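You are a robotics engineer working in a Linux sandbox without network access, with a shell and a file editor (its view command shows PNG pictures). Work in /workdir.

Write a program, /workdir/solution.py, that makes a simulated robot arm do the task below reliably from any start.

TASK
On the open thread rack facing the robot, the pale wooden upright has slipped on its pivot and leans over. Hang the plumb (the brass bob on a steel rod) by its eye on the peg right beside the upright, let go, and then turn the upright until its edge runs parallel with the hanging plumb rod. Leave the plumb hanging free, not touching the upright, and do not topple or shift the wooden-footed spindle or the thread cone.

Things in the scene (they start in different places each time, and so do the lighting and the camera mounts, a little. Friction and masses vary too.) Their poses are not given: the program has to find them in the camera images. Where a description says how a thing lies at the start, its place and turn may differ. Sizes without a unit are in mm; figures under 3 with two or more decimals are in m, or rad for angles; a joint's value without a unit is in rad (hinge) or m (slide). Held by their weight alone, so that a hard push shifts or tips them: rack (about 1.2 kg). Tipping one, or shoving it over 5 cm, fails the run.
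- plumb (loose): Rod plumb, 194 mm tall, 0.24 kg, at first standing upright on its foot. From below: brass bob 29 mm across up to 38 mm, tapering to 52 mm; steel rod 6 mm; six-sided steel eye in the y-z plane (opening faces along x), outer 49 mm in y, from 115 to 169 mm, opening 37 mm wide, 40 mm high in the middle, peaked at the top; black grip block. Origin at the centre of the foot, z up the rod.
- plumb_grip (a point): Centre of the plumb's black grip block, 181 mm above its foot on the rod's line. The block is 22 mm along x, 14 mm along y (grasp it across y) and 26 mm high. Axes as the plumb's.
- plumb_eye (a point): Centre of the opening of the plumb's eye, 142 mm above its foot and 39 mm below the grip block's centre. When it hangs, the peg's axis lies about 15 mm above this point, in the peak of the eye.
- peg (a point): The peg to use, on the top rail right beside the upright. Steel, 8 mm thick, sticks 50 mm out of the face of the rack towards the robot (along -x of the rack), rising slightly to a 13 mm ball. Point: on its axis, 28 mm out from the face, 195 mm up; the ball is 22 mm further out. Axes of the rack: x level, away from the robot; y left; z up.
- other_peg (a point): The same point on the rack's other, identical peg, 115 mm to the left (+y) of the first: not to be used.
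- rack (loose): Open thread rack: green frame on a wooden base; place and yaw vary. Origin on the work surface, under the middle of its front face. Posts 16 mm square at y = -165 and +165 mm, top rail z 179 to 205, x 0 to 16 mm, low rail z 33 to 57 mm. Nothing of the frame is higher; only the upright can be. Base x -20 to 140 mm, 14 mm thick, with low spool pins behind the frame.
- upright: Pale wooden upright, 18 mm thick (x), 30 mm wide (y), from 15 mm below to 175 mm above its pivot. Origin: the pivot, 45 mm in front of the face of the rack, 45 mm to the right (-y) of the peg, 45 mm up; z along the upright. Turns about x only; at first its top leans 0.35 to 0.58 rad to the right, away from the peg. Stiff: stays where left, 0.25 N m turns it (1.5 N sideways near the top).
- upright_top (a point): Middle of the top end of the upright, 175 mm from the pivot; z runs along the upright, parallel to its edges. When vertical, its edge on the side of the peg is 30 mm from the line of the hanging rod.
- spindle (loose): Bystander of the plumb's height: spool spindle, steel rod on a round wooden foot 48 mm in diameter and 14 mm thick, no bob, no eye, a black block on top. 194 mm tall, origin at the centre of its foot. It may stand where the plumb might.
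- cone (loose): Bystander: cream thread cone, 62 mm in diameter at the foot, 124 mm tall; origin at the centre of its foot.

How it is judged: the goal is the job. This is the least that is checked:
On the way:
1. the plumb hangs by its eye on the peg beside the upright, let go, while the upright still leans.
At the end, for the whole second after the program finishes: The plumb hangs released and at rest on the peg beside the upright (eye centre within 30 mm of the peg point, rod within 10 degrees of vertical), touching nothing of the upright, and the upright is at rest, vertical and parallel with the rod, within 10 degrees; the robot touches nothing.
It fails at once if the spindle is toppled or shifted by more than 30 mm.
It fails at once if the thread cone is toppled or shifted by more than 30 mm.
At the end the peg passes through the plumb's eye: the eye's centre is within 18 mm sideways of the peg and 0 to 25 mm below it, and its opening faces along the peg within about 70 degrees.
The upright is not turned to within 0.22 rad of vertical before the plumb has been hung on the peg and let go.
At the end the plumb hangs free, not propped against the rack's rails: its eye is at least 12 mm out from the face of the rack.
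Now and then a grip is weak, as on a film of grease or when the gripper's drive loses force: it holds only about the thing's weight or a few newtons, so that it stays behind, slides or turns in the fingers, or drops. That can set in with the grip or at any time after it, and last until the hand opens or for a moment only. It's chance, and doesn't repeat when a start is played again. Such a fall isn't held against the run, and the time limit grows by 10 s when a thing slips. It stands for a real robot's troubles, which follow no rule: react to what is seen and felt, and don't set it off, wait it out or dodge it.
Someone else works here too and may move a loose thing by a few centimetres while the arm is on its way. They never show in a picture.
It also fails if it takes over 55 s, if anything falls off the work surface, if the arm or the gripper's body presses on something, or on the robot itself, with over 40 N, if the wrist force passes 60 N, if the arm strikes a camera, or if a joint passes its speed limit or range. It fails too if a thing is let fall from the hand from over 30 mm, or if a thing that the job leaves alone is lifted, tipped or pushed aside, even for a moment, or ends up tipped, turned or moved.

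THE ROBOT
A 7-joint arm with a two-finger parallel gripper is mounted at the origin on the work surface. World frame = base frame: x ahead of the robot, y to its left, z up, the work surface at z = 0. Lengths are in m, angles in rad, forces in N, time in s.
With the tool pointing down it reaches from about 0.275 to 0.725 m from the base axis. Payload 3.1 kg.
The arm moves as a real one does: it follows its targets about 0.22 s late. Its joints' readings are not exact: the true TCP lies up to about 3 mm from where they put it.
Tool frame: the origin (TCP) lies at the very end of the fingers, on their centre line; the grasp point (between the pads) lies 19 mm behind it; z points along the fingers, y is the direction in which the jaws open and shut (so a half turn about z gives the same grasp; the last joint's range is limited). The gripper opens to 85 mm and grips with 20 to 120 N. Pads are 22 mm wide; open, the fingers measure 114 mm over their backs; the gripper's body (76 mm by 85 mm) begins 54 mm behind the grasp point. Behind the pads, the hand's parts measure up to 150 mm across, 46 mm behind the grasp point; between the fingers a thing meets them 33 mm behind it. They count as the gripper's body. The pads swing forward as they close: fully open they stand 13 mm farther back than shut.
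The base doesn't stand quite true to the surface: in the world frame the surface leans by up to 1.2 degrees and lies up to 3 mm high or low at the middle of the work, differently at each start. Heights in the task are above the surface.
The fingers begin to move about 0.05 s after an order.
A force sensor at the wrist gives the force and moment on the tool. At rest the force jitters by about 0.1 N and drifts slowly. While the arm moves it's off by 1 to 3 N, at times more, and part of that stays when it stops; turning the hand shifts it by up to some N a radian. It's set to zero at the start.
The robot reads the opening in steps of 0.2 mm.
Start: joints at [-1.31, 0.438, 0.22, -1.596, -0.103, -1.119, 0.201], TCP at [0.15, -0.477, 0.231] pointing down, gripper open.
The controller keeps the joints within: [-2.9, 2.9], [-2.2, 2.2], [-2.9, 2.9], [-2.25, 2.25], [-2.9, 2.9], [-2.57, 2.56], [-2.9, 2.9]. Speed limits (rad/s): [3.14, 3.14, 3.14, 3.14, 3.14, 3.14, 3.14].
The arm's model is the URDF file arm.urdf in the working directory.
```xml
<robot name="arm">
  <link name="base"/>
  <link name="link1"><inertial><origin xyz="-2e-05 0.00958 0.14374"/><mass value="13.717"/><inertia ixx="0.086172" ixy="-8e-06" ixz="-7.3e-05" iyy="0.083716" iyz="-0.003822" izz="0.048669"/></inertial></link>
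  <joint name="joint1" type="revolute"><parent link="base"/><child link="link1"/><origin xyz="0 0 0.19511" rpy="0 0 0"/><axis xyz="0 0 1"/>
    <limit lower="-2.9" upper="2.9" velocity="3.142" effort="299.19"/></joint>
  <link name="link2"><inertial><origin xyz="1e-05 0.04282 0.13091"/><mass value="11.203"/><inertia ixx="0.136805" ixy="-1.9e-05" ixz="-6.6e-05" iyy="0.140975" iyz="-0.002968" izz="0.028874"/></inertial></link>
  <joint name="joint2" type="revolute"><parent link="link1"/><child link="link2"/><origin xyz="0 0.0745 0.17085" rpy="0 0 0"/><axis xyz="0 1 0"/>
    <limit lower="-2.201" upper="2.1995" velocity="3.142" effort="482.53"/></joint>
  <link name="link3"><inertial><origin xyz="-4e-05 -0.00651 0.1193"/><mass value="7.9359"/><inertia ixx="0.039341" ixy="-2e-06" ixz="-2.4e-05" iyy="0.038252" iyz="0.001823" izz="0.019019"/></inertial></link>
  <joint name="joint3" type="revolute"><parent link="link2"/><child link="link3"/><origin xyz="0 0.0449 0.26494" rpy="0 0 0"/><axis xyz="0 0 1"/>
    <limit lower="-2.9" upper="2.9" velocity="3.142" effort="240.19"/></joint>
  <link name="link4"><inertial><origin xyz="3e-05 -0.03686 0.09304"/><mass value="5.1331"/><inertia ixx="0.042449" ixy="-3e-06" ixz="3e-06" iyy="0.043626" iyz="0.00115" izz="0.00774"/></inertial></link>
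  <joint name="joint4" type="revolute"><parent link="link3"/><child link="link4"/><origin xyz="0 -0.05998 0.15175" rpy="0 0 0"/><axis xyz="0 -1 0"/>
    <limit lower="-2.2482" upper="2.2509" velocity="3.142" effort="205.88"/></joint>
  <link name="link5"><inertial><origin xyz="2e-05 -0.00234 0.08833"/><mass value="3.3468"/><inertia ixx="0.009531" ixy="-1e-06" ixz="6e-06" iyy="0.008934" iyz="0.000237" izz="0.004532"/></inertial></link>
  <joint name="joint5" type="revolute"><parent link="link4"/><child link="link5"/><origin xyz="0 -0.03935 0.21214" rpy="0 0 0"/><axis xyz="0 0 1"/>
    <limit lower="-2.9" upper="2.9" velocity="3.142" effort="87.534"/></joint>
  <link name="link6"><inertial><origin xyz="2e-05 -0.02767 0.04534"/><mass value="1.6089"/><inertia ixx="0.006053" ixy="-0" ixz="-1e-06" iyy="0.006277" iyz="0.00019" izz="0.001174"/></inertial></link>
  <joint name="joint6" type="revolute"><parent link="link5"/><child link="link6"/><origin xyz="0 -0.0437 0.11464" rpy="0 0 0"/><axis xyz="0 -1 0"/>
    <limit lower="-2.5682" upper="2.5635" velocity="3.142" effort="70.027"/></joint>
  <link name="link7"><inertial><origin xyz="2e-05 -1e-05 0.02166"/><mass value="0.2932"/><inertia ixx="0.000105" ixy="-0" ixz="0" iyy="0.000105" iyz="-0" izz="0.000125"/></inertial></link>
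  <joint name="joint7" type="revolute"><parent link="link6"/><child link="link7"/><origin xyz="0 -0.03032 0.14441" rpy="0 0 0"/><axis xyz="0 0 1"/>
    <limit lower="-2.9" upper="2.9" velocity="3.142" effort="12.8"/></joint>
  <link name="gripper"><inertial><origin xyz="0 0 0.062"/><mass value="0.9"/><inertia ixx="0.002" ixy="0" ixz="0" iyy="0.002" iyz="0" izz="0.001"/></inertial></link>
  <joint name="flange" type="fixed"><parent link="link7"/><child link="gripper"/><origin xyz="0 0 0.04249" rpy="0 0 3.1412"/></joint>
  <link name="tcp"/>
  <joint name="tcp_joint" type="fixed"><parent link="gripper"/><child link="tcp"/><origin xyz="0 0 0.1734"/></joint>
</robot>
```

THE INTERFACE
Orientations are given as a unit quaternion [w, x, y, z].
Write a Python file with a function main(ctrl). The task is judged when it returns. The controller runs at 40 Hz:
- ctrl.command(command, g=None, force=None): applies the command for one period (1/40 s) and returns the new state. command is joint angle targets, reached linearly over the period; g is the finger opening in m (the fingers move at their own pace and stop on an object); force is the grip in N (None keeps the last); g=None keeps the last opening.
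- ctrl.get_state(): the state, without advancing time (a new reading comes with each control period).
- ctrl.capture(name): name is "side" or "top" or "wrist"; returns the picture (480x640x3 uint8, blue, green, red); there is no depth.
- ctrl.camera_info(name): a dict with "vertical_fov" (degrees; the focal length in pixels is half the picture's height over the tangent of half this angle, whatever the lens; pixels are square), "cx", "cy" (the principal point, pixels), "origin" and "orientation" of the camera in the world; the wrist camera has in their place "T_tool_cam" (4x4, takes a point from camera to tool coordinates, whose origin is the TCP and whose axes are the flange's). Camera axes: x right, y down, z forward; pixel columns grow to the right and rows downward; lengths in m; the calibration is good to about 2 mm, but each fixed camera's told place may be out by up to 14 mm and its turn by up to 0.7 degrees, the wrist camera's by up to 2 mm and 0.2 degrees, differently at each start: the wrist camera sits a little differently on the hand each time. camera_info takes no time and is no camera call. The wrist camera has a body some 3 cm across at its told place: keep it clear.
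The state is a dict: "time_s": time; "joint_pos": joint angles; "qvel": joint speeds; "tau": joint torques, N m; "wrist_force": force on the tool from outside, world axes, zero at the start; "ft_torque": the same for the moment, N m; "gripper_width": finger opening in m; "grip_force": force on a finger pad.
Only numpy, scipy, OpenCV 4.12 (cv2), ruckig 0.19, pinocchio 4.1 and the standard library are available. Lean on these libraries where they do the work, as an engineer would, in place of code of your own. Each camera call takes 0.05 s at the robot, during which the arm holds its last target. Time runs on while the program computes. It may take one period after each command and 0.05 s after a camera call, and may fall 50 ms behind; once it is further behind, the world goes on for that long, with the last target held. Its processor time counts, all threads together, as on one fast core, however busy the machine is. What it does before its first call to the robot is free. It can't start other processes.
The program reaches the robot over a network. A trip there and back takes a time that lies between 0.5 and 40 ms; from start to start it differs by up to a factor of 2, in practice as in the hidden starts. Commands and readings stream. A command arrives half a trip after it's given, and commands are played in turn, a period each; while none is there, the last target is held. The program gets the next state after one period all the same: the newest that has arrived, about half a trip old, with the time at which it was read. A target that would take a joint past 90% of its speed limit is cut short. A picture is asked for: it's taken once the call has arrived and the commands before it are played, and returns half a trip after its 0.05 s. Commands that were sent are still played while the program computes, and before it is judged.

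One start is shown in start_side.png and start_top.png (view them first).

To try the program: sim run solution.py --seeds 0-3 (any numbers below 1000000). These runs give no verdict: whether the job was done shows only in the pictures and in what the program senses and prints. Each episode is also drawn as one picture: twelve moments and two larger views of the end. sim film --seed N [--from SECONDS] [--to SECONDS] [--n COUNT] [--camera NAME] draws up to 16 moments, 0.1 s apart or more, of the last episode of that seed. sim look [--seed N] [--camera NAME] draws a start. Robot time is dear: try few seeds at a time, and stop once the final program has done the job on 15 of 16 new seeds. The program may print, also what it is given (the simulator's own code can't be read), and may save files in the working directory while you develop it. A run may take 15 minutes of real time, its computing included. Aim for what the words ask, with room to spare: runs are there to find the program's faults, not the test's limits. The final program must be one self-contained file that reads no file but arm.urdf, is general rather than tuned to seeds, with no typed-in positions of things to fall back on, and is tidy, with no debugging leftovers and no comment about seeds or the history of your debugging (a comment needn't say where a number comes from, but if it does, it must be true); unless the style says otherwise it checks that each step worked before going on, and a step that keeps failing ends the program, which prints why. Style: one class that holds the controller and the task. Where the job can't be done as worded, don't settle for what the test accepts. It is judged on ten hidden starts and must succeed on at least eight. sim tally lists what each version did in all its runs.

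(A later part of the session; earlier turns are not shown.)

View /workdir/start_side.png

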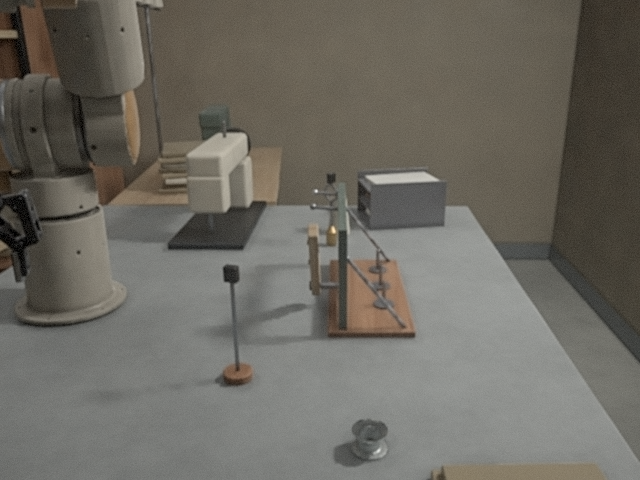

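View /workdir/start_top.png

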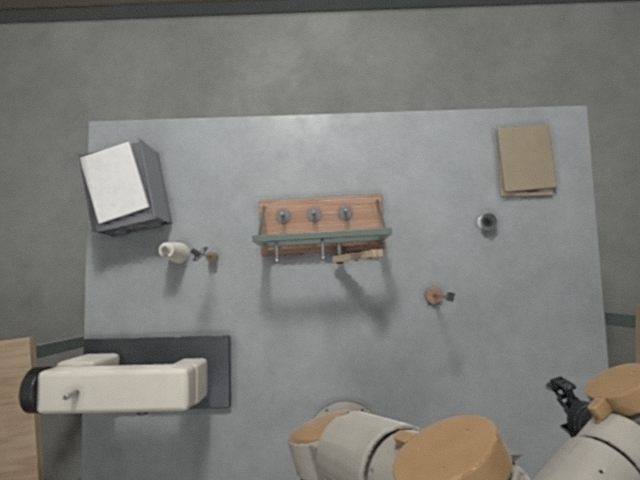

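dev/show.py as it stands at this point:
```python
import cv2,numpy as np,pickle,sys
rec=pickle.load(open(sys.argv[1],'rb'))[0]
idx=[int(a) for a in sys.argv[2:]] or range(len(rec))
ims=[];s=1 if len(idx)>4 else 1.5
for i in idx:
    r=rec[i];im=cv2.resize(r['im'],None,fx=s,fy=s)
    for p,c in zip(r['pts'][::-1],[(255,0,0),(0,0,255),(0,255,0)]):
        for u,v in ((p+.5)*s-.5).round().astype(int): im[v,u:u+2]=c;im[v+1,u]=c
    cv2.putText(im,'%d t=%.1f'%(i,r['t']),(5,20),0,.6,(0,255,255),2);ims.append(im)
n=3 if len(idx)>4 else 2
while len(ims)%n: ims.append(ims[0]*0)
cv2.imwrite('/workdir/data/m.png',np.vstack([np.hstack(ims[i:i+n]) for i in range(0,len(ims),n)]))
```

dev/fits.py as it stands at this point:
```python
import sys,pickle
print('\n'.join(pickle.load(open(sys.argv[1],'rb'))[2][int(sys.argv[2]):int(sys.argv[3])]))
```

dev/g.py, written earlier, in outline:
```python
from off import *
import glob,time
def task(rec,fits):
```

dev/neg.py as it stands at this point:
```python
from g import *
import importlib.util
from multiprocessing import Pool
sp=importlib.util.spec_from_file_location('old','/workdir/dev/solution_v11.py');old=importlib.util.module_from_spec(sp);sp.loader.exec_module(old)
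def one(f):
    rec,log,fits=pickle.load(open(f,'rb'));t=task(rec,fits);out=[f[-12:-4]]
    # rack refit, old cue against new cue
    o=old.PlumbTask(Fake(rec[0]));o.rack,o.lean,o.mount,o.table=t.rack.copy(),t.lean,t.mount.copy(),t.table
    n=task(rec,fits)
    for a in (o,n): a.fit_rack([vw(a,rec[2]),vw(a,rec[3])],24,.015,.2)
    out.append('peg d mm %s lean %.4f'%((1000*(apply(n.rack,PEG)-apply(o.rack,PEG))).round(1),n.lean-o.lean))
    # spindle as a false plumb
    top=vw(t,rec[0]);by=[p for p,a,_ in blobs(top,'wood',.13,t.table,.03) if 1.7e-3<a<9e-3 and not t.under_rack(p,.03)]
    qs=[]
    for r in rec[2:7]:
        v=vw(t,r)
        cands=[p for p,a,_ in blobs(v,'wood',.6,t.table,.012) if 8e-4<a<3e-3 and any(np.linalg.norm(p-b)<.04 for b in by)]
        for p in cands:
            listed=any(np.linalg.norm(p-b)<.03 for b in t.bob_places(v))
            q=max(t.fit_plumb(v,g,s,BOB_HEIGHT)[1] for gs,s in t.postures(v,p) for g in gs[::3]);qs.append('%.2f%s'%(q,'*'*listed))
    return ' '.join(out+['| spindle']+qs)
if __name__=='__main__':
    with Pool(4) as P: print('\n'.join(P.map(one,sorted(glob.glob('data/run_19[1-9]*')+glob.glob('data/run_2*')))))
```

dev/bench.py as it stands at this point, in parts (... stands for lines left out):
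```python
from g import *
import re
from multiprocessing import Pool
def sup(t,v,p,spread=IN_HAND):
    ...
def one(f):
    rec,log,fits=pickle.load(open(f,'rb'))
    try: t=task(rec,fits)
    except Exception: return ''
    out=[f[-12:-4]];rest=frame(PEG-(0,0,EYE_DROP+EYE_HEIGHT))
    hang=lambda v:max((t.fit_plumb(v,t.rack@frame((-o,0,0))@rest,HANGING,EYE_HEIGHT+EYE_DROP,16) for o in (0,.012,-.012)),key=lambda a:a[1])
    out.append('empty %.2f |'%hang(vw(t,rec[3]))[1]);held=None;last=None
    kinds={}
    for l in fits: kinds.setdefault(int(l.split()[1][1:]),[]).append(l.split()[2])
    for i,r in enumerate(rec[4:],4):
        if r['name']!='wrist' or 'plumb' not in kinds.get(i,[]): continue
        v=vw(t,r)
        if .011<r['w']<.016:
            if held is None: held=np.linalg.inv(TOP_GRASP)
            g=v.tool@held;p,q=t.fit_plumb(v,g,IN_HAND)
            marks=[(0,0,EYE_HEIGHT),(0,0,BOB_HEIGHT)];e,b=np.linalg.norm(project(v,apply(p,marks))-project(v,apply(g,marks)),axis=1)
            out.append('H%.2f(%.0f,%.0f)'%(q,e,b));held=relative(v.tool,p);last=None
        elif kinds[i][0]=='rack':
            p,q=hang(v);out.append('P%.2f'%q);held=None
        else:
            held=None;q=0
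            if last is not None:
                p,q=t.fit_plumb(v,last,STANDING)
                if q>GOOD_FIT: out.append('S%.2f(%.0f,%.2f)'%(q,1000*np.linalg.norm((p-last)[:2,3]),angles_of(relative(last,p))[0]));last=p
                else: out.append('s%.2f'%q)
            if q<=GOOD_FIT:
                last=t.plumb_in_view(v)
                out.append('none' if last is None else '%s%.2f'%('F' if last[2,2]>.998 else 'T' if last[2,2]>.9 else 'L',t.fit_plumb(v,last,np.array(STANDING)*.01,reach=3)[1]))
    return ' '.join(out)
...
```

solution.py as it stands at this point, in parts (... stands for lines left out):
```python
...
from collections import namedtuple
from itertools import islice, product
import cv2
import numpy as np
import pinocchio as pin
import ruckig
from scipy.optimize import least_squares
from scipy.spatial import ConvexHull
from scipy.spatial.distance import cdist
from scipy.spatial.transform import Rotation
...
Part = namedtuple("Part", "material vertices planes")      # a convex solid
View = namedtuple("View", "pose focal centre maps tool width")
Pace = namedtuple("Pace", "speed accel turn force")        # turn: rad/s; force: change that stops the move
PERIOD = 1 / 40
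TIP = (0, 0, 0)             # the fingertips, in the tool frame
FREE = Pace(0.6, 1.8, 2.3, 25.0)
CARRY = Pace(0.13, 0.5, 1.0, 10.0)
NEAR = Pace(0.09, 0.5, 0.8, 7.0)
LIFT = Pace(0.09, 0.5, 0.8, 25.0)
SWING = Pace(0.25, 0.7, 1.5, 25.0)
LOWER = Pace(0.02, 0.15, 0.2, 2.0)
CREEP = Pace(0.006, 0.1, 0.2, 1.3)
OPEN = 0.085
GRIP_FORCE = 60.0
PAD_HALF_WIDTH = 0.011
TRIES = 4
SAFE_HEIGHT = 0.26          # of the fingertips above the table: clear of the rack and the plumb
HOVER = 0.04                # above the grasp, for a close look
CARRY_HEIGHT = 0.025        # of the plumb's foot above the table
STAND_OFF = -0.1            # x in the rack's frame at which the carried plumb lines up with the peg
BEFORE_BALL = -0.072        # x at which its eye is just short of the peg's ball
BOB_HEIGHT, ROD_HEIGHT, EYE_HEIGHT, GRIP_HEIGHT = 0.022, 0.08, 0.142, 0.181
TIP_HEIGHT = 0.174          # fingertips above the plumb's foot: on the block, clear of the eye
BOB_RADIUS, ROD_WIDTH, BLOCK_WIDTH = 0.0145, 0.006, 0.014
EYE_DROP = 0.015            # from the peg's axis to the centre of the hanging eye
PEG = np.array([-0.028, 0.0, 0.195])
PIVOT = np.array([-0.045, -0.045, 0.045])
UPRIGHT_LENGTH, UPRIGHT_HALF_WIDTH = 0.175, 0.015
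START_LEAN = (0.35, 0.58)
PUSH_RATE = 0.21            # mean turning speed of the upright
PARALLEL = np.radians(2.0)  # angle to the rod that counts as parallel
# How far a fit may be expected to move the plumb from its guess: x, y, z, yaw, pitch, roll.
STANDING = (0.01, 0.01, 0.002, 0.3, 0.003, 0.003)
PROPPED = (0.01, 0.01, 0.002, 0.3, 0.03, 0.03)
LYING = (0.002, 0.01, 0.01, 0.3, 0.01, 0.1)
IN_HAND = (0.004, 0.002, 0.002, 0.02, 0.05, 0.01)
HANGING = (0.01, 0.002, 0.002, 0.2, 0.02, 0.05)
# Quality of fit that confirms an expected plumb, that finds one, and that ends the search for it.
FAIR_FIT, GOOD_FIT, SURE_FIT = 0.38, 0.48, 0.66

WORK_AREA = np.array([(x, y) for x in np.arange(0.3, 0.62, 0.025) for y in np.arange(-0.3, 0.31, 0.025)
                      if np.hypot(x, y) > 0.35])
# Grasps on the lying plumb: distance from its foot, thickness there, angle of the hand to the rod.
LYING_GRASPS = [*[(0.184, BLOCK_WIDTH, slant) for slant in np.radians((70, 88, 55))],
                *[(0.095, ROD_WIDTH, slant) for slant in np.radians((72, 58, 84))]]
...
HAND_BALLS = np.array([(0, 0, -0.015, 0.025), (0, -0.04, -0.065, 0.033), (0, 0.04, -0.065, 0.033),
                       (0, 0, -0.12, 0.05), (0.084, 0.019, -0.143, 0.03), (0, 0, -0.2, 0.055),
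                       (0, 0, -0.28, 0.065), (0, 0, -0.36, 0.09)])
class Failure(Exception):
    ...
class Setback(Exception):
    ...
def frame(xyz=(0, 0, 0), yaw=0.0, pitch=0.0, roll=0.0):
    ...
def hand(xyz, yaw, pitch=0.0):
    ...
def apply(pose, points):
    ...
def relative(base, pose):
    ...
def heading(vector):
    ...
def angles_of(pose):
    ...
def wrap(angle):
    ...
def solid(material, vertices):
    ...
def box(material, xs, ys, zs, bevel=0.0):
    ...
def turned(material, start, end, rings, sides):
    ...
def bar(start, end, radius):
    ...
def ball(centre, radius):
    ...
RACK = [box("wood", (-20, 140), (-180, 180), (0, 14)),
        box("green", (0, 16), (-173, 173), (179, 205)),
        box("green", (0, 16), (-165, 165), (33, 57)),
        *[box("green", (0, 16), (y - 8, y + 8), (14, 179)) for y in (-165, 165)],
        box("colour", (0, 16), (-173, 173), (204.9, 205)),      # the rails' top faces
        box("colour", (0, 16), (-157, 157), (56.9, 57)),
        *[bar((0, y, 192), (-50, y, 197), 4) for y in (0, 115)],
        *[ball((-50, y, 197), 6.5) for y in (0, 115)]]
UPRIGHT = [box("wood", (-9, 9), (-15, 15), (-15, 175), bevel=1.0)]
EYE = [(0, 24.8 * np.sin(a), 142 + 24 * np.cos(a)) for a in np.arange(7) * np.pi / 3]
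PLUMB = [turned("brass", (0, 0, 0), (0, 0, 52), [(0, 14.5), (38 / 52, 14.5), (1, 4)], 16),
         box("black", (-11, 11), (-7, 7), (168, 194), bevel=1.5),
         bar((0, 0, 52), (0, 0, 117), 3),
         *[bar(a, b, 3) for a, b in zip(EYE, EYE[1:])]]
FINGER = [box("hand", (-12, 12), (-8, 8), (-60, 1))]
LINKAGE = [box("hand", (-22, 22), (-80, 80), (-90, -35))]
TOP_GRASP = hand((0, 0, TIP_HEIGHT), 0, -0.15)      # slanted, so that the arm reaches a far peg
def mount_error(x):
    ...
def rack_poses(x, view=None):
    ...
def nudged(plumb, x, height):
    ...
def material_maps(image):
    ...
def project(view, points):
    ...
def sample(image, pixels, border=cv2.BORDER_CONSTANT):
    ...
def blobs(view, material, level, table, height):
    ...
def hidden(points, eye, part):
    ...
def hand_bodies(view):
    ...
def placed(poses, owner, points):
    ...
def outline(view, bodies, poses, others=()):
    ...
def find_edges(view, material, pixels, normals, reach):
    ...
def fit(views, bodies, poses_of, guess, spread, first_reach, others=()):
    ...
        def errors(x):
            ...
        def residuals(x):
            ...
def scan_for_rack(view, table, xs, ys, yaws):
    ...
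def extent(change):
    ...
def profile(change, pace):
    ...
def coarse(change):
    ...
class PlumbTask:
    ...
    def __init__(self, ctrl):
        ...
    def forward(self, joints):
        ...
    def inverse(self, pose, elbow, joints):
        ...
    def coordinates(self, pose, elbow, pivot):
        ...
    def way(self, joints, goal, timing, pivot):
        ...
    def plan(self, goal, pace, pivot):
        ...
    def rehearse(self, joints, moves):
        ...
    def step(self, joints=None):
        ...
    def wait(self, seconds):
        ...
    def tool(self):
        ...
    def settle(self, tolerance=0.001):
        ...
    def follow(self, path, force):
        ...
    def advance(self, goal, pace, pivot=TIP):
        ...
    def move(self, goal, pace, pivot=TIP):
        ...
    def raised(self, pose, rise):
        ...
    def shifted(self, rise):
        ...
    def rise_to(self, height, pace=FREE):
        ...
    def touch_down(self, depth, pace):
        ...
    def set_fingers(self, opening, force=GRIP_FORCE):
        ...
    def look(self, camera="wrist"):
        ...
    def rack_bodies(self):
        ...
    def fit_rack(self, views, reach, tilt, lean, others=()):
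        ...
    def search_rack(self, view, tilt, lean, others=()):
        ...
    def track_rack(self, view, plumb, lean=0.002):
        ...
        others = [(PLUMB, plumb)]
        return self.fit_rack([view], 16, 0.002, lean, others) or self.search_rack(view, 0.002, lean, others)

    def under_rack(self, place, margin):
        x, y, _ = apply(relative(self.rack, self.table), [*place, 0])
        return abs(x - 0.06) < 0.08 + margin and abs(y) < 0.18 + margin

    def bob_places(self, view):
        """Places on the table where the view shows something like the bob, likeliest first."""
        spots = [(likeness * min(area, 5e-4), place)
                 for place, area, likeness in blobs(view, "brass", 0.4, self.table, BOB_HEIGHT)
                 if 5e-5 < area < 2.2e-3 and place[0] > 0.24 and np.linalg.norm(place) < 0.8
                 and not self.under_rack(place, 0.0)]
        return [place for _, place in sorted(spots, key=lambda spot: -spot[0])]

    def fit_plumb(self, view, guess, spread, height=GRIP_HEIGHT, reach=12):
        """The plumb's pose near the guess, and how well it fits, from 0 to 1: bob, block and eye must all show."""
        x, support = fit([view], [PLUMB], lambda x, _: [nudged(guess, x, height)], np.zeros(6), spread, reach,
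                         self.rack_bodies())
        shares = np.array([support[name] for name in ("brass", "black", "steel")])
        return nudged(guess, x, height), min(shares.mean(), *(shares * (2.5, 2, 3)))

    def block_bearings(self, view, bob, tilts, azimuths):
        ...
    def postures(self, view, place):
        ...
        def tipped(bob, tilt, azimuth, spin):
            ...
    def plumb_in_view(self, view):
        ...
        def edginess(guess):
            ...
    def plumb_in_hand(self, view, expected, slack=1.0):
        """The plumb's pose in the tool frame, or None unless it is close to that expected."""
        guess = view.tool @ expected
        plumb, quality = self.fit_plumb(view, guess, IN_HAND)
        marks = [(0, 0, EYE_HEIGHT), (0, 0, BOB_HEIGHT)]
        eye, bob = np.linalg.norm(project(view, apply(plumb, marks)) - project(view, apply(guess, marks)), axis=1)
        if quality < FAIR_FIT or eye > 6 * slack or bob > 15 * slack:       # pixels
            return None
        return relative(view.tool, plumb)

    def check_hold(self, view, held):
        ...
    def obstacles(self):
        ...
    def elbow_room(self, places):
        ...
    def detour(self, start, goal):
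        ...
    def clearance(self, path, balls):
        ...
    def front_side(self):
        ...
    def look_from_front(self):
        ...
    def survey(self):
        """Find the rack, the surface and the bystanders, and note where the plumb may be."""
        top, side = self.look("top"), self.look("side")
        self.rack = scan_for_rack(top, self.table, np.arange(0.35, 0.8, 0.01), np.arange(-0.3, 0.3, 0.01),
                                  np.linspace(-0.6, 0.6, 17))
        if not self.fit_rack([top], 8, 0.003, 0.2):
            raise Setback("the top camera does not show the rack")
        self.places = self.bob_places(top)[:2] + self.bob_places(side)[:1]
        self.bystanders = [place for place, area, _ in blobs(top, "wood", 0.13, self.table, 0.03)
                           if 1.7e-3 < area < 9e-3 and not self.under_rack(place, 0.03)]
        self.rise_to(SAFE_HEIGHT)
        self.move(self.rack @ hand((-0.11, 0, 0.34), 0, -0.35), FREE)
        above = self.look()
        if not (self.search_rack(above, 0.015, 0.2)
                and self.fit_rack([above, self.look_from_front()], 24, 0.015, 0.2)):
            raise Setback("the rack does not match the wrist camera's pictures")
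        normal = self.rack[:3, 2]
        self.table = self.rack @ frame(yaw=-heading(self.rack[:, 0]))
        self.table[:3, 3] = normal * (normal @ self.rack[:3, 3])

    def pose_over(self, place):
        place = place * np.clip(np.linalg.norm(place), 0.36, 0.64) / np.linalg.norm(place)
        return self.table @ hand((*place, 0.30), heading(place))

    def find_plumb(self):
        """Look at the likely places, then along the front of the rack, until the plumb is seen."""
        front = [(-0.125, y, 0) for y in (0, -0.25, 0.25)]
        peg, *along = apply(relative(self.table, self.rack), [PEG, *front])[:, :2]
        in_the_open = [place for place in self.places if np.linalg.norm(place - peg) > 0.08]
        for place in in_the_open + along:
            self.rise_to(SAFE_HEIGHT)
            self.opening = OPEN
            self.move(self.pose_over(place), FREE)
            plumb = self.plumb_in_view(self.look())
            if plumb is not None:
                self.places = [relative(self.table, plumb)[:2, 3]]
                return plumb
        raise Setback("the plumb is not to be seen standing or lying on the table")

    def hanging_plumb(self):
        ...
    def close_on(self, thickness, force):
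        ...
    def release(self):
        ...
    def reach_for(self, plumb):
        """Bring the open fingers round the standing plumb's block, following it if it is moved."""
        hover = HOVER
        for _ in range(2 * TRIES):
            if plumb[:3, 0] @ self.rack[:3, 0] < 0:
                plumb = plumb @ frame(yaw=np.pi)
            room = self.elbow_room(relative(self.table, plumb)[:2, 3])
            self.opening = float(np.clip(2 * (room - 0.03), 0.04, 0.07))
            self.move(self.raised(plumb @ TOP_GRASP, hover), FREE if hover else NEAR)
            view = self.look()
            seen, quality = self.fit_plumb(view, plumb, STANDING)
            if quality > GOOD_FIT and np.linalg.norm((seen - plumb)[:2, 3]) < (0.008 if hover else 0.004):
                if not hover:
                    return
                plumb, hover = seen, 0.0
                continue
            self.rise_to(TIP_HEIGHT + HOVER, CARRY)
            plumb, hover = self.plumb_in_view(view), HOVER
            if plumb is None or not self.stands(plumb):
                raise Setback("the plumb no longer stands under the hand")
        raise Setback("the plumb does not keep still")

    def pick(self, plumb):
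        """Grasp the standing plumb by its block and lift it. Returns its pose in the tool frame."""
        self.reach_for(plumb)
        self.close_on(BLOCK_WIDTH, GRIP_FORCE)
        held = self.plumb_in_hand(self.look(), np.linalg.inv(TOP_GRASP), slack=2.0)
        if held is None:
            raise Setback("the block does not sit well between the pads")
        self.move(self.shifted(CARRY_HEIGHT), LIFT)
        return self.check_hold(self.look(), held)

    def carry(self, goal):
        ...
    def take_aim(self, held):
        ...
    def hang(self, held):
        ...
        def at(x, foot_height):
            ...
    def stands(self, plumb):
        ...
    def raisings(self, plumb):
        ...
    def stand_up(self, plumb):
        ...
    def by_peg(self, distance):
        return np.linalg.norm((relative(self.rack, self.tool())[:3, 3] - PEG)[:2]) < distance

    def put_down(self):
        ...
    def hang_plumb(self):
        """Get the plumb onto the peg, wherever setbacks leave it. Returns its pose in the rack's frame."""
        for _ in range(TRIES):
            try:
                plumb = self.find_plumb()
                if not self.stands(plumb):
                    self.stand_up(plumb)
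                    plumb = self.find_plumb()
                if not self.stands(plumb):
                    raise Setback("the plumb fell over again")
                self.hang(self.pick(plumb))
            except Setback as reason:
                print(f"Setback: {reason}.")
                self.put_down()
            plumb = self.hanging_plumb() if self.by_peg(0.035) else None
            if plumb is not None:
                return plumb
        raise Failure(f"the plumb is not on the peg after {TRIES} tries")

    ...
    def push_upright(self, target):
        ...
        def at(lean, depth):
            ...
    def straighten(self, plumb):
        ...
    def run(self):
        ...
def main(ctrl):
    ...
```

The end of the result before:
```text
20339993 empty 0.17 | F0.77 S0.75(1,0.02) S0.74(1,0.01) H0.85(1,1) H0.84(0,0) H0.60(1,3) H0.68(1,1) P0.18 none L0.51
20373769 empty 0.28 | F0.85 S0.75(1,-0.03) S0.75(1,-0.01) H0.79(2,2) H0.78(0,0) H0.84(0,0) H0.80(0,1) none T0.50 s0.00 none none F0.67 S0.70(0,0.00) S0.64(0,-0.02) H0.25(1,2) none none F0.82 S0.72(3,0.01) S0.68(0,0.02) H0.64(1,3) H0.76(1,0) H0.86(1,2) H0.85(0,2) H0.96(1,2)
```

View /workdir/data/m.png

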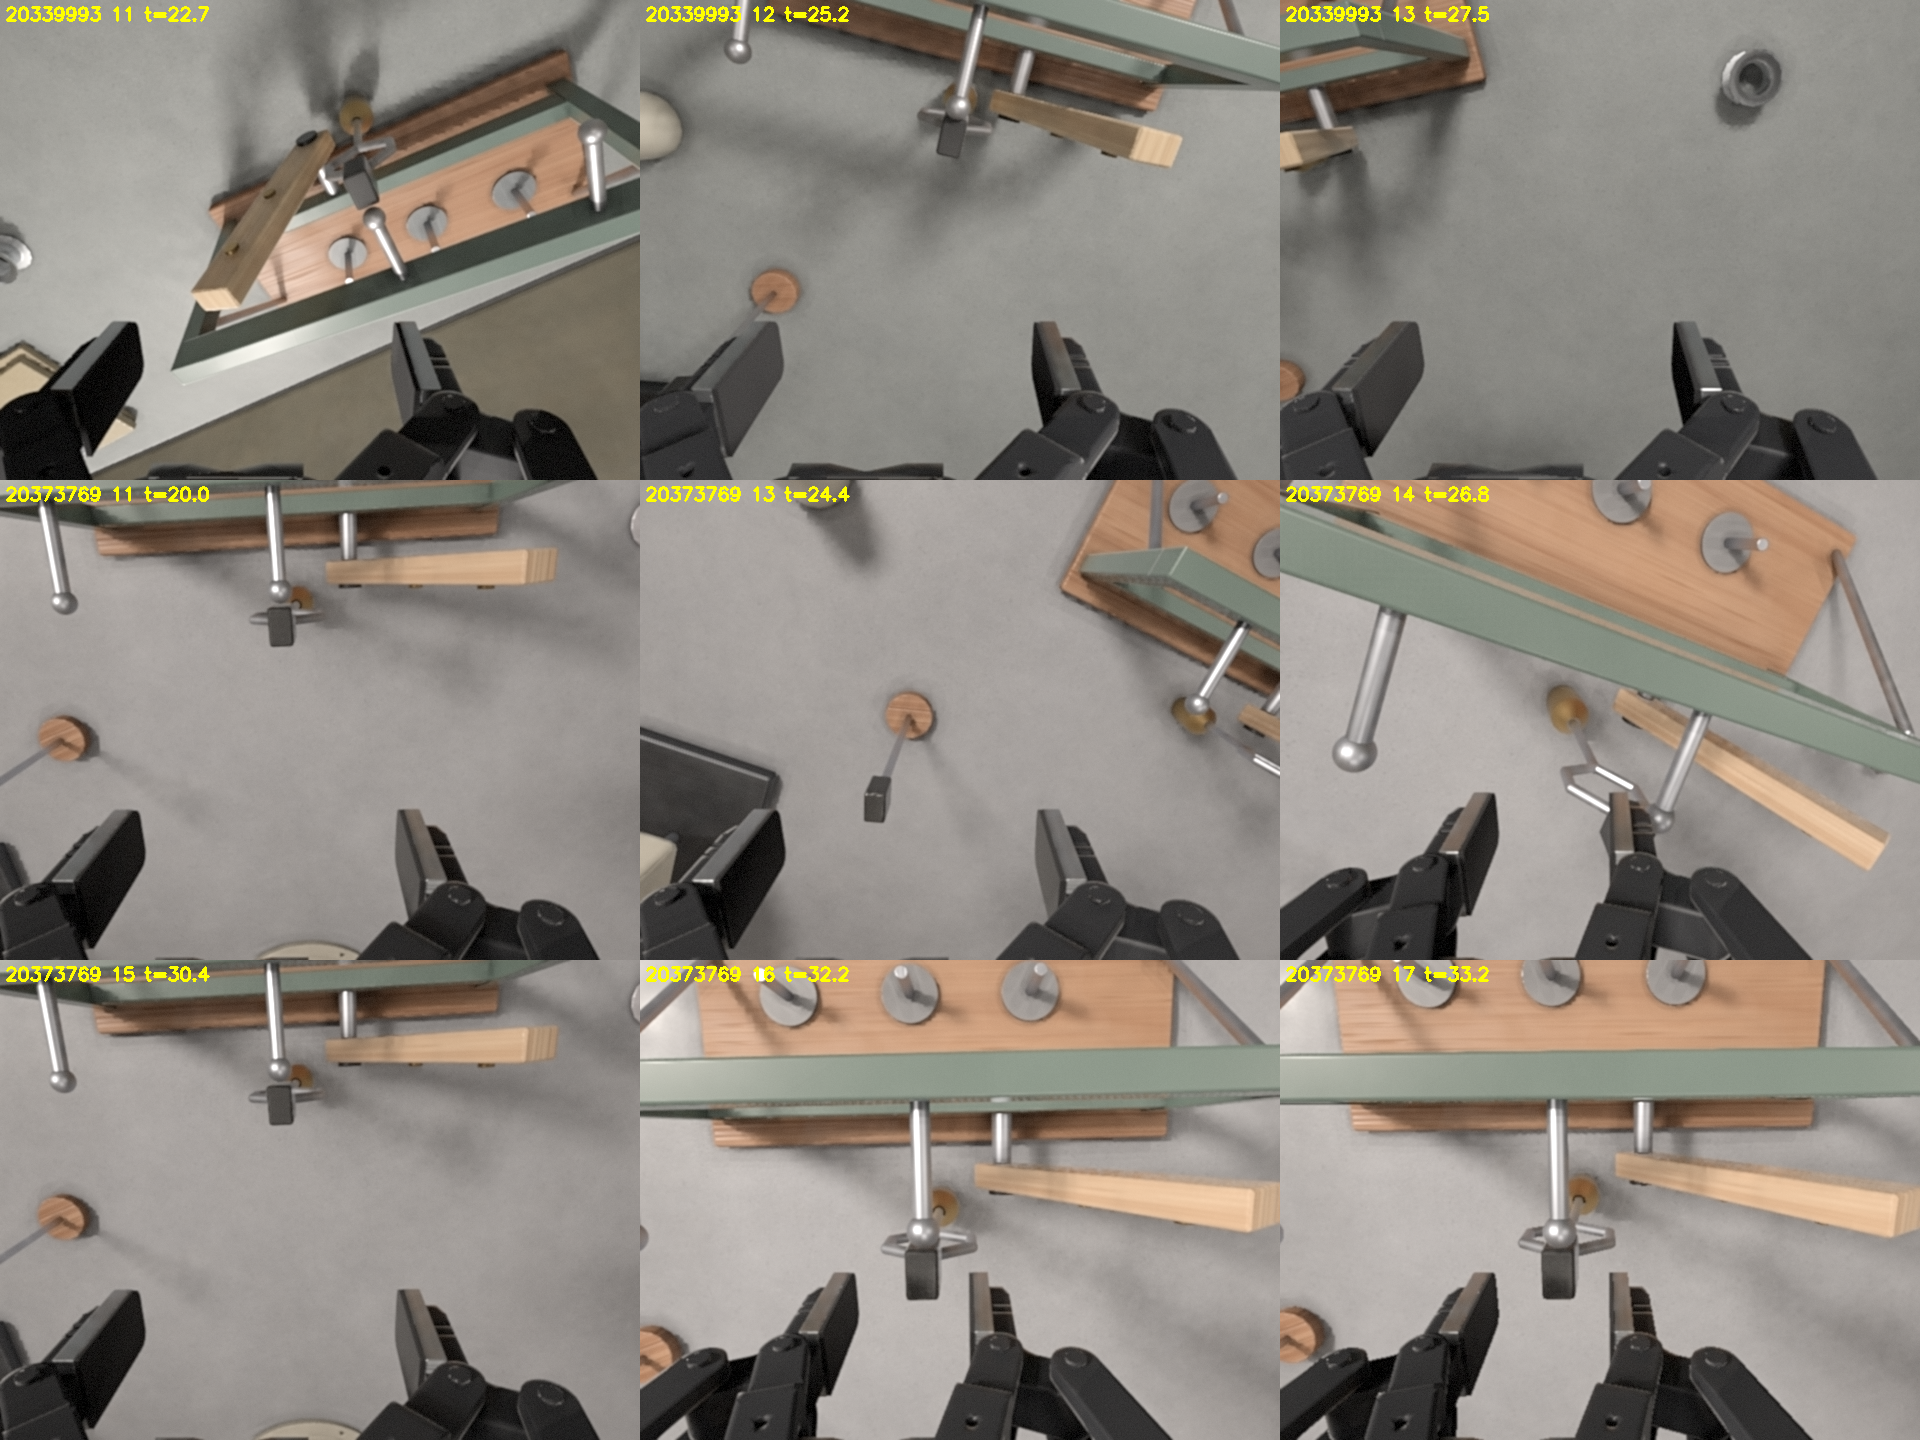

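```bash
cd /workdir && python3 dev/show.py data/run_20373769.pkl 18 19 20 21 22 23; python3 dev/fits.py data/run_20373769.pkl 0 500 | grep -E "#(18|19|2[2-9]|30) " | cut -c1-120 | head -40; cd dev; cat > k.py <<'EOF'
from g import *
for f in ('20339993','19386759','19392414'):
    rec,log,fits=pickle.load(open('data/run_%s.pkl'%f,'rb'));t=task(rec,fits)
    for i in sorted({int(l.split()[1][1:]) for l in fits if 'rack' in l and rec[int(l.split()[1][1:])]['w']>.08 and int(l.split()[1][1:])>4}):
        v=vw(t,rec[i]);t0=time.time();p=t.plumb_in_view(v)
        print(f,i,None if p is None else (relative(t.rack,p)[:3,3],relative(t.rack,p)[:3,2],round(angles_of(relative(t.rack,p))[0],2),t.fit_plumb(v,p,np.array(STANDING)*.01,reach=3)[1]),round(time.time()-t0,2))
EOF
python3 k.py
```

View /workdir/data/m.png

```text
  t34.3 #18 plumb 0.0003 0.0003 -0.0003 -0.0207 -0.0003 0.0001 br0.56 bl0.31 st0.82 0.05s
  t34.8 #19 plumb -0.0010 -0.0005 -0.0001 0.0021 -0.0166 -0.0003 br0.74 bl0.12 st0.82 0.03s
  t42.5 #22 plumb -0.0058 0.0039 0.0002 0.0029 -0.0000 0.0000 br0.50 0.04s
  t42.5 #22 plumb -0.0047 0.0053 0.0002 -0.0003 -0.0000 0.0000 br0.54 0.04s
  t42.5 #22 plumb -0.0060 0.0040 0.0002 0.0073 -0.0008 0.0014 br0.53 0.04s
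  t42.5 #22 plumb -0.0045 0.0060 0.0002 -0.0022 -0.0037 0.0015 br0.46 0.04s
  t42.5 #22 plumb -0.0079 0.0049 0.0002 -0.0084 0.0014 0.0005 br0.44 0.04s
  t42.5 #22 plumb -0.0064 0.0073 0.0002 0.0295 0.0010 0.0010 br0.44 0.05s
  t42.5 #22 plumb 0.0000 -0.0086 0.0033 -0.0066 -0.0001 0.0376 br0.18 st0.44 0.07s
  t42.5 #22 plumb -0.0001 -0.0047 -0.0002 0.0111 0.0001 -0.0090 br0.13 0.04s
  t42.5 #22 plumb -0.0029 0.0002 -0.0002 0.1039 0.0001 0.0001 br0.86 st0.80 0.06s
  t42.5 #22 plumb -0.0031 -0.0006 -0.0001 0.0996 0.0000 0.0000 br0.70 st0.55 0.05s
  t42.5 #22 plumb -0.0034 -0.0047 -0.0000 -0.0326 0.0065 0.0019 br0.62 bl0.29 st0.36 0.06s
  t42.5 #22 plumb -0.0054 -0.0021 0.0000 -0.1475 0.0008 -0.0073 br0.61 bl0.45 st0.46 0.06s
  t42.5 #22 plumb -0.0017 0.0047 -0.0001 -0.0171 -0.0021 -0.0082 br0.55 st0.19 0.06s
  t42.5 #22 plumb -0.0031 0.0040 -0.0001 -0.0304 -0.0054 -0.0113 br0.48 st0.17 0.06s
  t42.5 #22 plumb 0.0000 -0.0046 0.0046 0.0236 -0.0001 0.0235 br0.33 st0.26 0.05s
  t42.5 #22 plumb 0.0001 0.0032 -0.0003 -0.0215 -0.0001 0.0180 br0.16 st0.62 0.04s
  t42.5 #22 plumb 0.0018 -0.0027 0.0000 0.0077 0.0000 -0.0000 br0.50 0.05s
  t42.5 #22 plumb 0.0019 -0.0017 0.0000 0.0124 -0.0000 -0.0000 br0.44 st0.05 0.04s
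  t42.5 #22 plumb 0.0004 0.0026 0.0000 -0.0325 0.0007 -0.0061 bl0.32 st0.18 0.06s
  t42.5 #22 plumb 0.0006 0.0013 0.0000 -0.0601 0.0036 -0.0032 br0.12 bl0.19 st0.29 0.06s
  t42.5 #22 plumb 0.0003 0.0031 0.0000 -0.0151 -0.0047 -0.0031 br0.12 bl0.03 st0.27 0.06s
  t42.5 #22 plumb -0.0015 0.0020 0.0000 0.0269 -0.0014 -0.0020 st0.17 0.06s
  t42.5 #22 plumb -0.0000 0.0009 0.0000 0.0013 0.0000 0.0007 br0.05 0.04s
  t42.5 #22 plumb -0.0000 0.0002 0.0000 0.0003 0.0000 0.0002 br0.05 0.04s
  t44.9 #23 plumb -0.0040 -0.0010 0.0000 0.0834 0.0002 0.0001 br0.32 st0.19 0.03s
  t44.9 #23 plumb 0.0007 0.0008 -0.0005 0.1765 -0.0003 0.0001 br0.93 bl0.88 st0.78 0.03s
  t44.9 #23 plumb -0.0009 -0.0006 -0.0004 -0.0705 0.0002 -0.0000 br0.93 bl0.88 st0.77 0.03s
  t46.5 #24 plumb 0.0010 0.0028 0.0000 0.0141 -0.0006 0.0004 br0.68 bl0.75 st0.82 0.04s
  t47.7 #25 plumb -0.0003 -0.0001 -0.0005 0.0229 0.0002 -0.0001 br0.68 bl0.62 st0.76 0.03s
  t48.2 #26 plumb 0.0001 -0.0004 -0.0002 0.0046 0.0111 0.0037 br0.72 bl0.38 st0.87 0.05s
  t49.2 #27 plumb -0.0005 -0.0004 -0.0002 0.0013 -0.0028 0.0027 br0.74 bl0.75 st0.83 0.05s
  t50.2 #28 plumb -0.0003 -0.0001 -0.0003 -0.0018 -0.0122 -0.0009 br0.69 bl1.00 st0.89 0.03s
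  t50.2 #28 rack  0.5927 -0.0630 0.0021 -0.0703 0.0023 -0.0172 0.5660 gr0.47 wo0.82 st0.73 0.08s
  t51.4 #29 plumb 0.0001 -0.0000 -0.0002 -0.0013 0.0090 0.0035 br0.72 bl1.00 st0.87 0.02s
  t51.4 #29 rack  0.5931 -0.0629 0.0031 -0.0639 -0.0012 -0.0171 0.5655 gr0.89 wo0.77 st0.77 0.10s
  t52.7 #30 plumb -0.0002 -0.0001 -0.0000 -0.0002 -0.0106 -0.0014 br1.00 bl1.00 st0.90 0.03s
20339993 11 (array([-0.0477, -0.0017,  0.0003]), array([-0.1054,  0.0028,  0.9944]), np.float64(3.13), np.float64(0.7571637426900585)) 0.17
19386759 11 (array([-0.0354,  0.0084,  0.0024]), array([-0.2868, -0.1954,  0.9379]), np.float64(-2.25), np.float64(0.5519179894179894)) 0.44
19386759 14 (array([-0.0364,  0.0069,  0.0016]), array([-0.2787, -0.1894,  0.9415]), np.float64(-2.56), np.float64(0.5679012345679012)) 0.25
19392414 12 (array([-0.0357, -0.0026,  0.0004]), array([-0.1223,  0.004 ,  0.9925]), np.float64(3.11), np.float64(0.6051051051051051)) 0.48
19392414 16 (array([-0.0355, -0.0016,  0.0004]), array([-0.1612,  0.0083,  0.9869]), np.float64(3.13), np.float64(0.7220697343635875)) 0.15
19392414 19 (array([-0.0353, -0.0025,  0.0004]), array([-0.1613,  0.0098,  0.9869]), np.float64(3.12), np.float64(0.7280898012532195)) 0.17
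19392414 22 (array([-0.0355, -0.0024,  0.0005]), array([-0.1609,  0.0093,  0.9869]), np.float64(3.13), np.float64(0.7252661548013872)) 0.17
```

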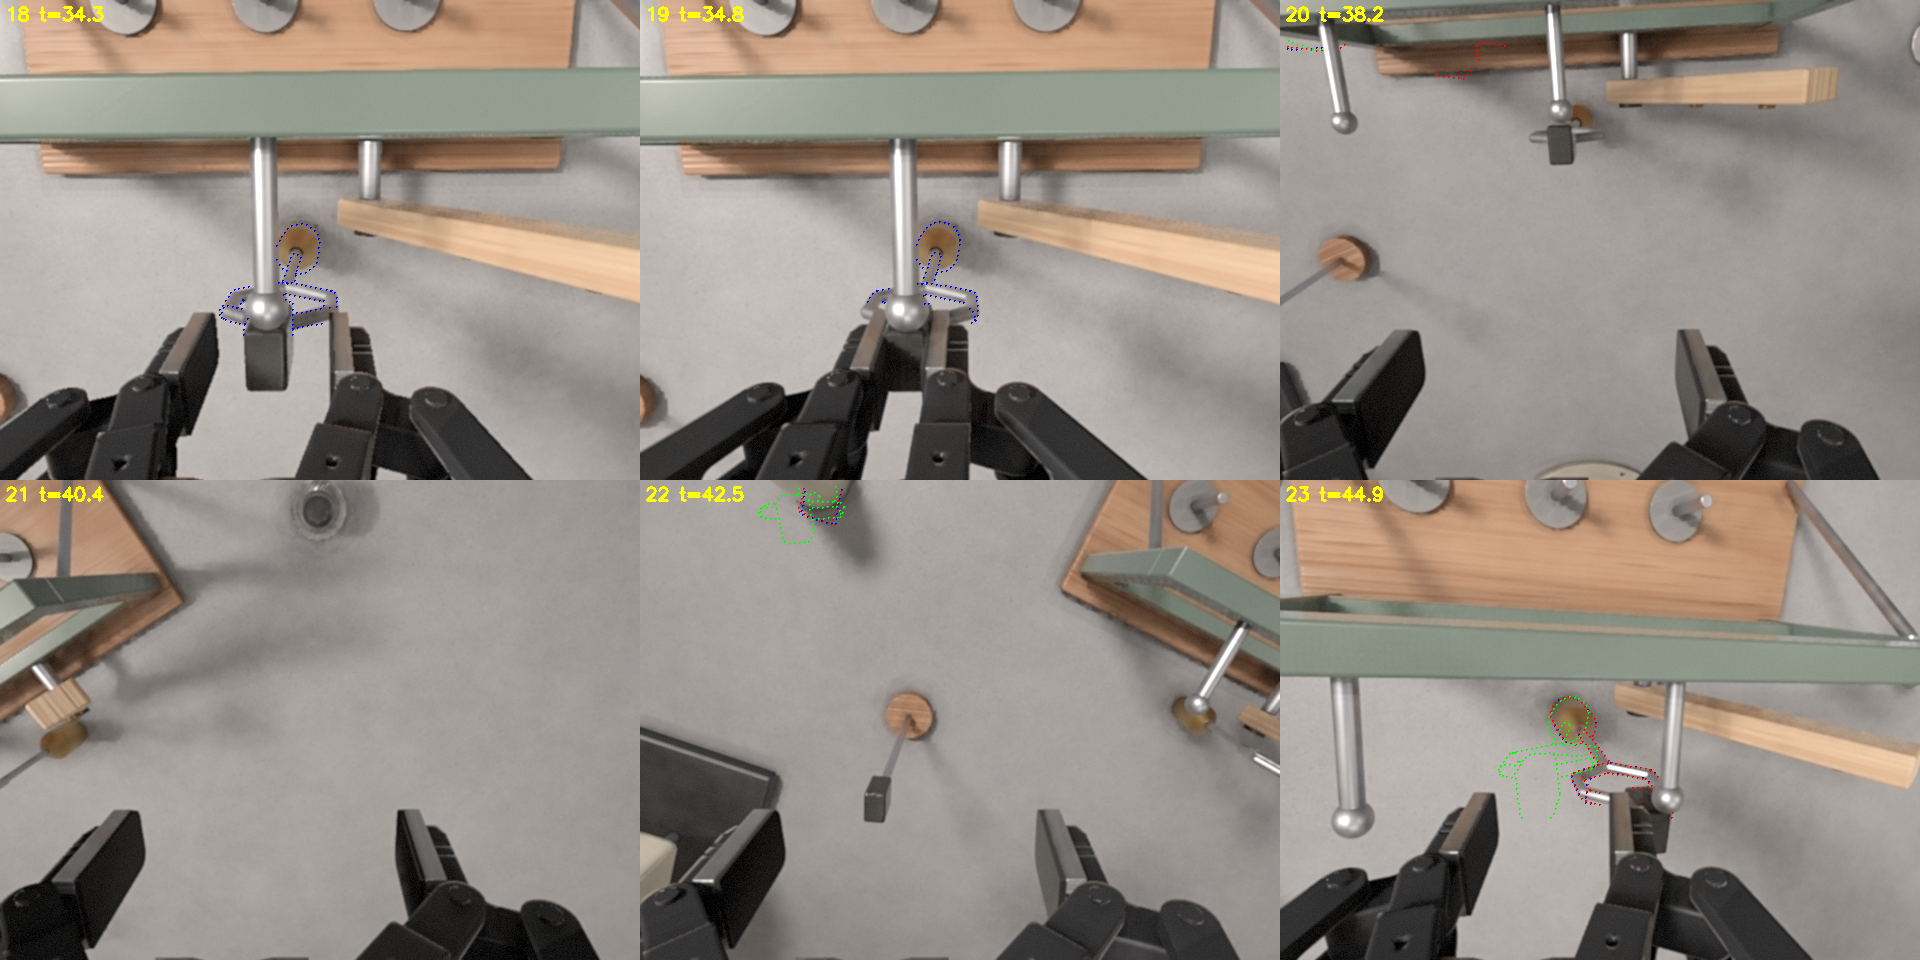

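```bash
cd /workdir && python3 - <<'EOF'
s = open('solution.py').read()
def rep(a, b, n=1):
    global s
    assert s.count(a) == n, (a, s.count(a))
    s = s.replace(a, b)
rep("0.38, 0.48, 0.66","0.42, 0.53, 0.66")
rep('''    def fit_plumb(self, view, guess, spread, height=GRIP_HEIGHT, reach=12):
        """The plumb's pose near the guess, and how well it fits, from 0 to 1: bob, block and eye must all show."""''',
'''    def fit_plumb(self, view, guess, spread, height=GRIP_HEIGHT, reach=12, shown=("brass", "black", "steel")):
        """The plumb's pose near the guess, and how well it fits, from 0 to 1: all that is shown must fit."""''')
rep('''        shares = np.array([support[name] for name in ("brass", "black", "steel")])
        return nudged(guess, x, height), min(shares.mean(), *(shares * (2.5, 2, 3)))
''','''        shares = [support[name] for name in shown]
        return nudged(guess, x, height), min(np.mean(shares), 2.5 * min(shares))
''')
rep('''        plumb, quality = self.fit_plumb(view, guess, IN_HAND)
''','''        plumb, quality = self.fit_plumb(view, guess, IN_HAND, shown=("brass", "steel"))     # pads hide the block
''')
rep('''            if quality > GOOD_FIT and np.linalg.norm''','''            if quality > FAIR_FIT and np.linalg.norm''')
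rep('''    def bob_places(self, view):
''','''    def behind_upright(self, view, place):
        to_upright = np.linalg.inv(self.rack @ frame(PIVOT, roll=self.lean))
        bob, eye = apply(to_upright, [apply(self.table, (*place, BOB_HEIGHT)), view.pose[:3, 3]])
        return hidden(bob[None], eye, UPRIGHT[0])[0]

    def from_peg(self, place):
        return np.linalg.norm(place - apply(relative(self.table, self.rack), PEG)[:2])

    def bob_places(self, view):
''')
rep('''                 and not self.under_rack(place, 0.0)]''','''                 and not self.under_rack(place, 0.0) and not self.behind_upright(view, place)]''')
rep('''        self.places = self.bob_places(top)[:2] + self.bob_places(side)[:1]
''','''        self.places = [place for place in self.bob_places(top)[:2] + self.bob_places(side)[:1]
                       if self.from_peg(place) > 0.08]
''')
a=s.index("    def find_plumb(self):");b=s.index("            if plumb is not None:\n                self.places")
s=s[:a]+'''    def look_at(self, place):
        if self.from_peg(place) < 0.06:     # from above, the peg's ball would hide the bob
            return self.look_from_front()
        self.rise_to(SAFE_HEIGHT)
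        self.opening = OPEN
        self.move(self.pose_over(place), FREE)
        return self.look()

    def find_plumb(self):
        """Look at the likely places, then along the front of the rack, until the plumb is seen."""
        along = apply(relative(self.table, self.rack), [(-0.125, y, 0) for y in (0, -0.25, 0.25)])[:, :2]
        for place in [*self.places, *along]:
            plumb = self.plumb_in_view(self.look_at(place))
'''+s[b:]
rep('''        return np.linalg.norm((relative(self.rack, self.tool())[:3, 3] - PEG)[:2]) < distance''',
    '''        return self.from_peg(relative(self.table, self.tool())[:2, 3]) < distance''')
rep('''        self.move(self.shifted(CARRY_HEIGHT), LIFT)
''','''        along_rod = held @ frame((0, 0, CARRY_HEIGHT)) @ np.linalg.inv(held)
        self.move(self.forward(self.joints) @ along_rod, LIFT)
''')
open('solution.py','w').write(s)
EOF
cd dev; sed -i 's/t.fit_plumb(v,g,IN_HAND)/t.fit_plumb(v,g,IN_HAND,shown=("brass","steel"))/; s/q>GOOD_FIT/q>FAIR_FIT/; s/q<=GOOD_FIT/q<=FAIR_FIT/' bench.py; python3 bench.py; python3 k.py; python3 neg.py | cut -d'|' -f2 | tr '\n' ' '; python3 g.py | tail -16
```

```text
19126549 empty 0.15 | F0.83 S0.78(1,0.03) s0.18 F0.82 S0.80(1,-0.01) S0.82(0,0.01) H0.87(1,1) H0.79(0,1) L0.76
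19309306 empty 0.18 | F0.69 S0.75(1,-0.01) S0.81(0,-0.00) H0.82(1,0) H0.77(2,2) F0.92 S0.84(0,-0.01) S0.81(0,-0.00) H0.82(0,0) H0.78(1,2) H0.81(0,0) H0.79(0,1) H0.84(1,2) P0.73 P0.72
19317651 empty 0.18 | F0.76 S0.72(1,0.01) S0.67(1,-0.02) H0.76(1,1) H0.76(1,4) F0.74 S0.74(1,0.02) S0.66(0,-0.04) H0.79(2,1) H0.78(0,2) F0.71 S0.75(1,0.01) S0.68(0,-0.02) H0.75(1,1) H0.78(1,3) none none none none
19386759 empty 0.13 | F0.82 S0.74(1,0.01) S0.79(0,0.01) H0.77(3,1) H0.74(0,0) H0.76(0,1) H0.66(0,0) P0.16 T0.86 S0.68(2,0.03) P0.16 S0.81(2,-0.01) S0.83(1,-0.01) s0.00 T0.61 S0.61(0,0.01) s0.00 T0.54 s0.00 T0.63
19392414 empty 0.10 | F0.87 s0.00 F0.81 S0.72(1,0.01) S0.73(0,-0.01) H0.80(2,2) H0.77(0,0) H0.77(0,0) H0.78(0,1) P0.29 none T0.75 S0.68(2,-0.02) P0.24 S0.72(1,0.04) S0.81(3,-0.02) P0.24 S0.82(3,0.02) S0.81(3,-0.02) P0.25
19441062 empty 0.15 | F0.74 S0.71(2,0.02) S0.75(1,0.00) H0.75(2,1) H0.73(0,1) H0.74(1,1) H0.65(0,0) F0.68 P0.71 P0.68
19671652 empty 0.16 | F0.85 S0.68(1,0.00) S0.66(1,-0.00) H0.80(3,2) H0.77(0,0) H0.80(1,1) H0.69(1,1) H0.83(0,1) P0.63 P0.65
19672197 empty 0.19 | F0.74 S0.74(1,-0.01) S0.75(1,0.00) H0.79(1,1) H0.77(0,0) H0.73(0,0) H0.67(1,4) H0.82(1,5) P0.64 P0.64
19674333 empty 0.11 | F0.76 s0.00 F0.74 S0.74(0,-0.00) S0.70(0,0.01) H0.74(1,2) H0.73(0,0) H0.70(0,0) H0.61(0,1) H0.88(0,0) P0.78 P0.76
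19676137 empty 0.09 | F0.74 s0.07 F0.72 S0.80(1,-0.03) S0.73(1,0.00) H0.84(3,2) H0.86(0,0) H0.76(0,2) H0.85(0,2) H0.85(0,3) P0.70 P0.69
19717641 empty 0.16 | F0.79 S0.76(1,-0.03) S0.75(0,0.00) H0.74(0,2) H0.78(0,0) H0.77(0,1) H0.72(1,4) H0.92(2,5) P0.62 P0.60
19722115 empty 0.12 | F0.79 s0.00 F0.93 S0.84(1,0.01) S0.80(0,-0.01) H0.95(2,1) H0.87(0,1) H0.86(0,0) H0.80(0,0) H0.94(1,3) P0.61 P0.63
19722216 empty 0.22 | F0.78 S0.77(1,-0.00) S0.80(0,-0.01) H0.88(1,2) H0.86(0,0) H0.72(1,1) H0.69(0,1) H0.93(1,3) P0.68 P0.72
19736147 empty 0.19 | F0.75 s0.00 F0.72 S0.65(1,0.05) S0.80(0,-0.03) H0.71(1,1) H0.70(0,0) F0.84 S0.74(0,0.01) S0.74(0,-0.02) H0.75(0,1) H0.73(0,0) H0.74(0,0) H0.70(0,2) H0.95(0,1) P0.64 P0.65
20019364 empty 0.16 | F0.78 S0.80(1,0.03) S0.73(2,-0.01) H0.81(3,1) H0.73(0,1) H0.63(3,1) F0.74 S0.68(0,-0.03) S0.61(1,0.01) S0.68(1,-0.04) S0.66(0,0.02) S0.62(0,0.04) S0.78(1,0.01)
20339993 empty 0.17 | F0.77 S0.75(1,0.02) S0.74(1,0.01) H0.83(1,1) H0.82(0,0) H0.80(1,3) H0.71(1,1) P0.18 none none
20373769 empty 0.28 | F0.85 S0.75(1,-0.03) S0.75(1,-0.01) H0.69(2,2) H0.67(0,0) H0.75(0,0) H0.71(0,1) none none none none F0.67 S0.70(0,0.00) S0.64(0,-0.02) H0.77(1,2) none none F0.82 S0.72(3,0.01) S0.68(0,0.02) H0.77(1,3) H0.77(1,0) H0.79(1,2) H0.77(0,2) H0.94(1,2)
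20339993 11 (array([-0.0477, -0.0017,  0.0003]), array([-0.1054,  0.0028,  0.9944]), np.float64(3.13), np.float64(0.7571637426900585)) 0.25
19386759 11 (array([-0.0354,  0.0084,  0.0024]), array([-0.2868, -0.1954,  0.9379]), np.float64(-2.25), np.float64(0.5519179894179894)) 0.34
19386759 14 (array([-0.0364,  0.0069,  0.0016]), array([-0.2787, -0.1894,  0.9415]), np.float64(-2.56), np.float64(0.5679012345679012)) 0.27
19392414 12 (array([-0.0357, -0.0026,  0.0004]), array([-0.1223,  0.004 ,  0.9925]), np.float64(3.11), np.float64(0.6051051051051051)) 0.81
19392414 16 (array([-0.0355, -0.0016,  0.0004]), array([-0.1612,  0.0083,  0.9869]), np.float64(3.13), np.float64(0.7220697343635875)) 0.26
19392414 19 (array([-0.0353, -0.0025,  0.0004]), array([-0.1613,  0.0098,  0.9869]), np.float64(3.12), np.float64(0.7280898012532195)) 0.24
19392414 22 (array([-0.0355, -0.0024,  0.0005]), array([-0.1609,  0.0093,  0.9869]), np.float64(3.13), np.float64(0.7252661548013872)) 0.24
 spindle 0.00  spindle 0.00 0.00  spindle 0.00  spindle  spindle 0.00 0.00  spindle 0.00 0.00 0.00  spindle 0.00 0.00  spindle 0.00  spindle 0.00 0.00 0.00  spindle 0.00  spindle 0.11  spindle 0.00  spindle 0.00  spindle 0.00  spindle 0.00 0.00  spindle 0.00 0.00  spindle 0.00 0.00 0.00* [([0.66, 0.36], 3.4), ([0.47, 0.32], 1.2), ([0.41, -0.22], 2.5)] | [[0.47, 0.32]] [[0.45, 0.36]]
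[([0.63, 0.33], 3.1), ([0.45, -0.14], 1.0), ([0.39, 0.24], 2.5)] | [[0.45, -0.14], [0.64, 0.35]] [[0.44, -0.14]]
[([0.56, 0.41], 3.9), ([0.44, 0.25], 0.9), ([0.42, -0.23], 2.6)] | [[0.44, 0.25], [0.56, 0.4], [0.56, 0.42]] [[0.44, 0.24], [0.31, 0.74]]
[([0.55, 0.38], 2.9), ([0.45, -0.25], 2.6), ([0.43, 0.21], 1.0)] | [[0.43, 0.21], [0.6, -0.22]] [[0.44, 0.22], [0.28, 0.7]]
[([0.62, 0.4], 3.5), ([0.57, -0.16], 1.2), ([0.45, 0.24], 2.5)] | [[0.57, -0.16]] [[0.56, -0.16], [0.54, 0.47]]
[([0.64, 0.39], 2.8), ([0.49, 0.14], 0.8), ([0.46, -0.25], 2.4)] | [[0.49, 0.14]] [[0.49, 0.11]]
[([0.6, 0.39], 2.7), ([0.53, -0.07], 0.8), ([0.46, 0.27], 2.4)] | [[0.53, -0.07]] [[0.52, -0.07]]
[([0.61, 0.36], 2.5), ([0.51, 0.28], 0.9), ([0.42, -0.2], 2.4)] | [[0.51, 0.28]] [[0.59, -0.21]]
[([0.61, 0.4], 2.3), ([0.5, -0.24], 2.6), ([0.41, 0.29], 1.0)] | [[0.41, 0.29]] [[0.39, 0.25]]
[([0.55, 0.4], 3.5), ([0.43, -0.22], 2.8), ([0.42, 0.36], 1.3)] | [[0.42, 0.36], [0.55, 0.4], [0.56, 0.43]] [[0.41, 0.41]]
[([0.59, 0.35], 3.3), ([0.48, 0.22], 1.0), ([0.47, -0.28], 2.4)] | [[0.48, 0.22]] []
[([0.63, 0.34], 3.4), ([0.53, -0.31], 1.1), ([0.43, 0.23], 2.5)] | [[0.53, -0.31], [0.64, 0.36]] [[0.52, -0.3]]
[([0.64, 0.3], 3.2), ([0.42, -0.23], 1.2), ([0.39, 0.21], 2.4)] | [[0.42, -0.23], [0.44, -0.04]] [[0.43, -0.21]]
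[([0.6, 0.35], 3.8), ([0.51, -0.19], 1.1), ([0.44, 0.28], 2.8)] | [[0.51, -0.19], [0.59, 0.34], [0.61, 0.37]] [[0.5, -0.18]]
[([0.56, 0.37], 2.6), ([0.55, 0.16], 0.8), ([0.43, -0.27], 2.5)] | [[0.55, 0.16], [0.57, 0.4]] [[0.56, 0.16]]
[([0.6, 0.37], 2.8), ([0.46, 0.23], 2.5), ([0.35, -0.2], 1.0)] | [[0.35, -0.2], [0.61, 0.4]] [[0.36, -0.26], [0.68, -0.18]]
```

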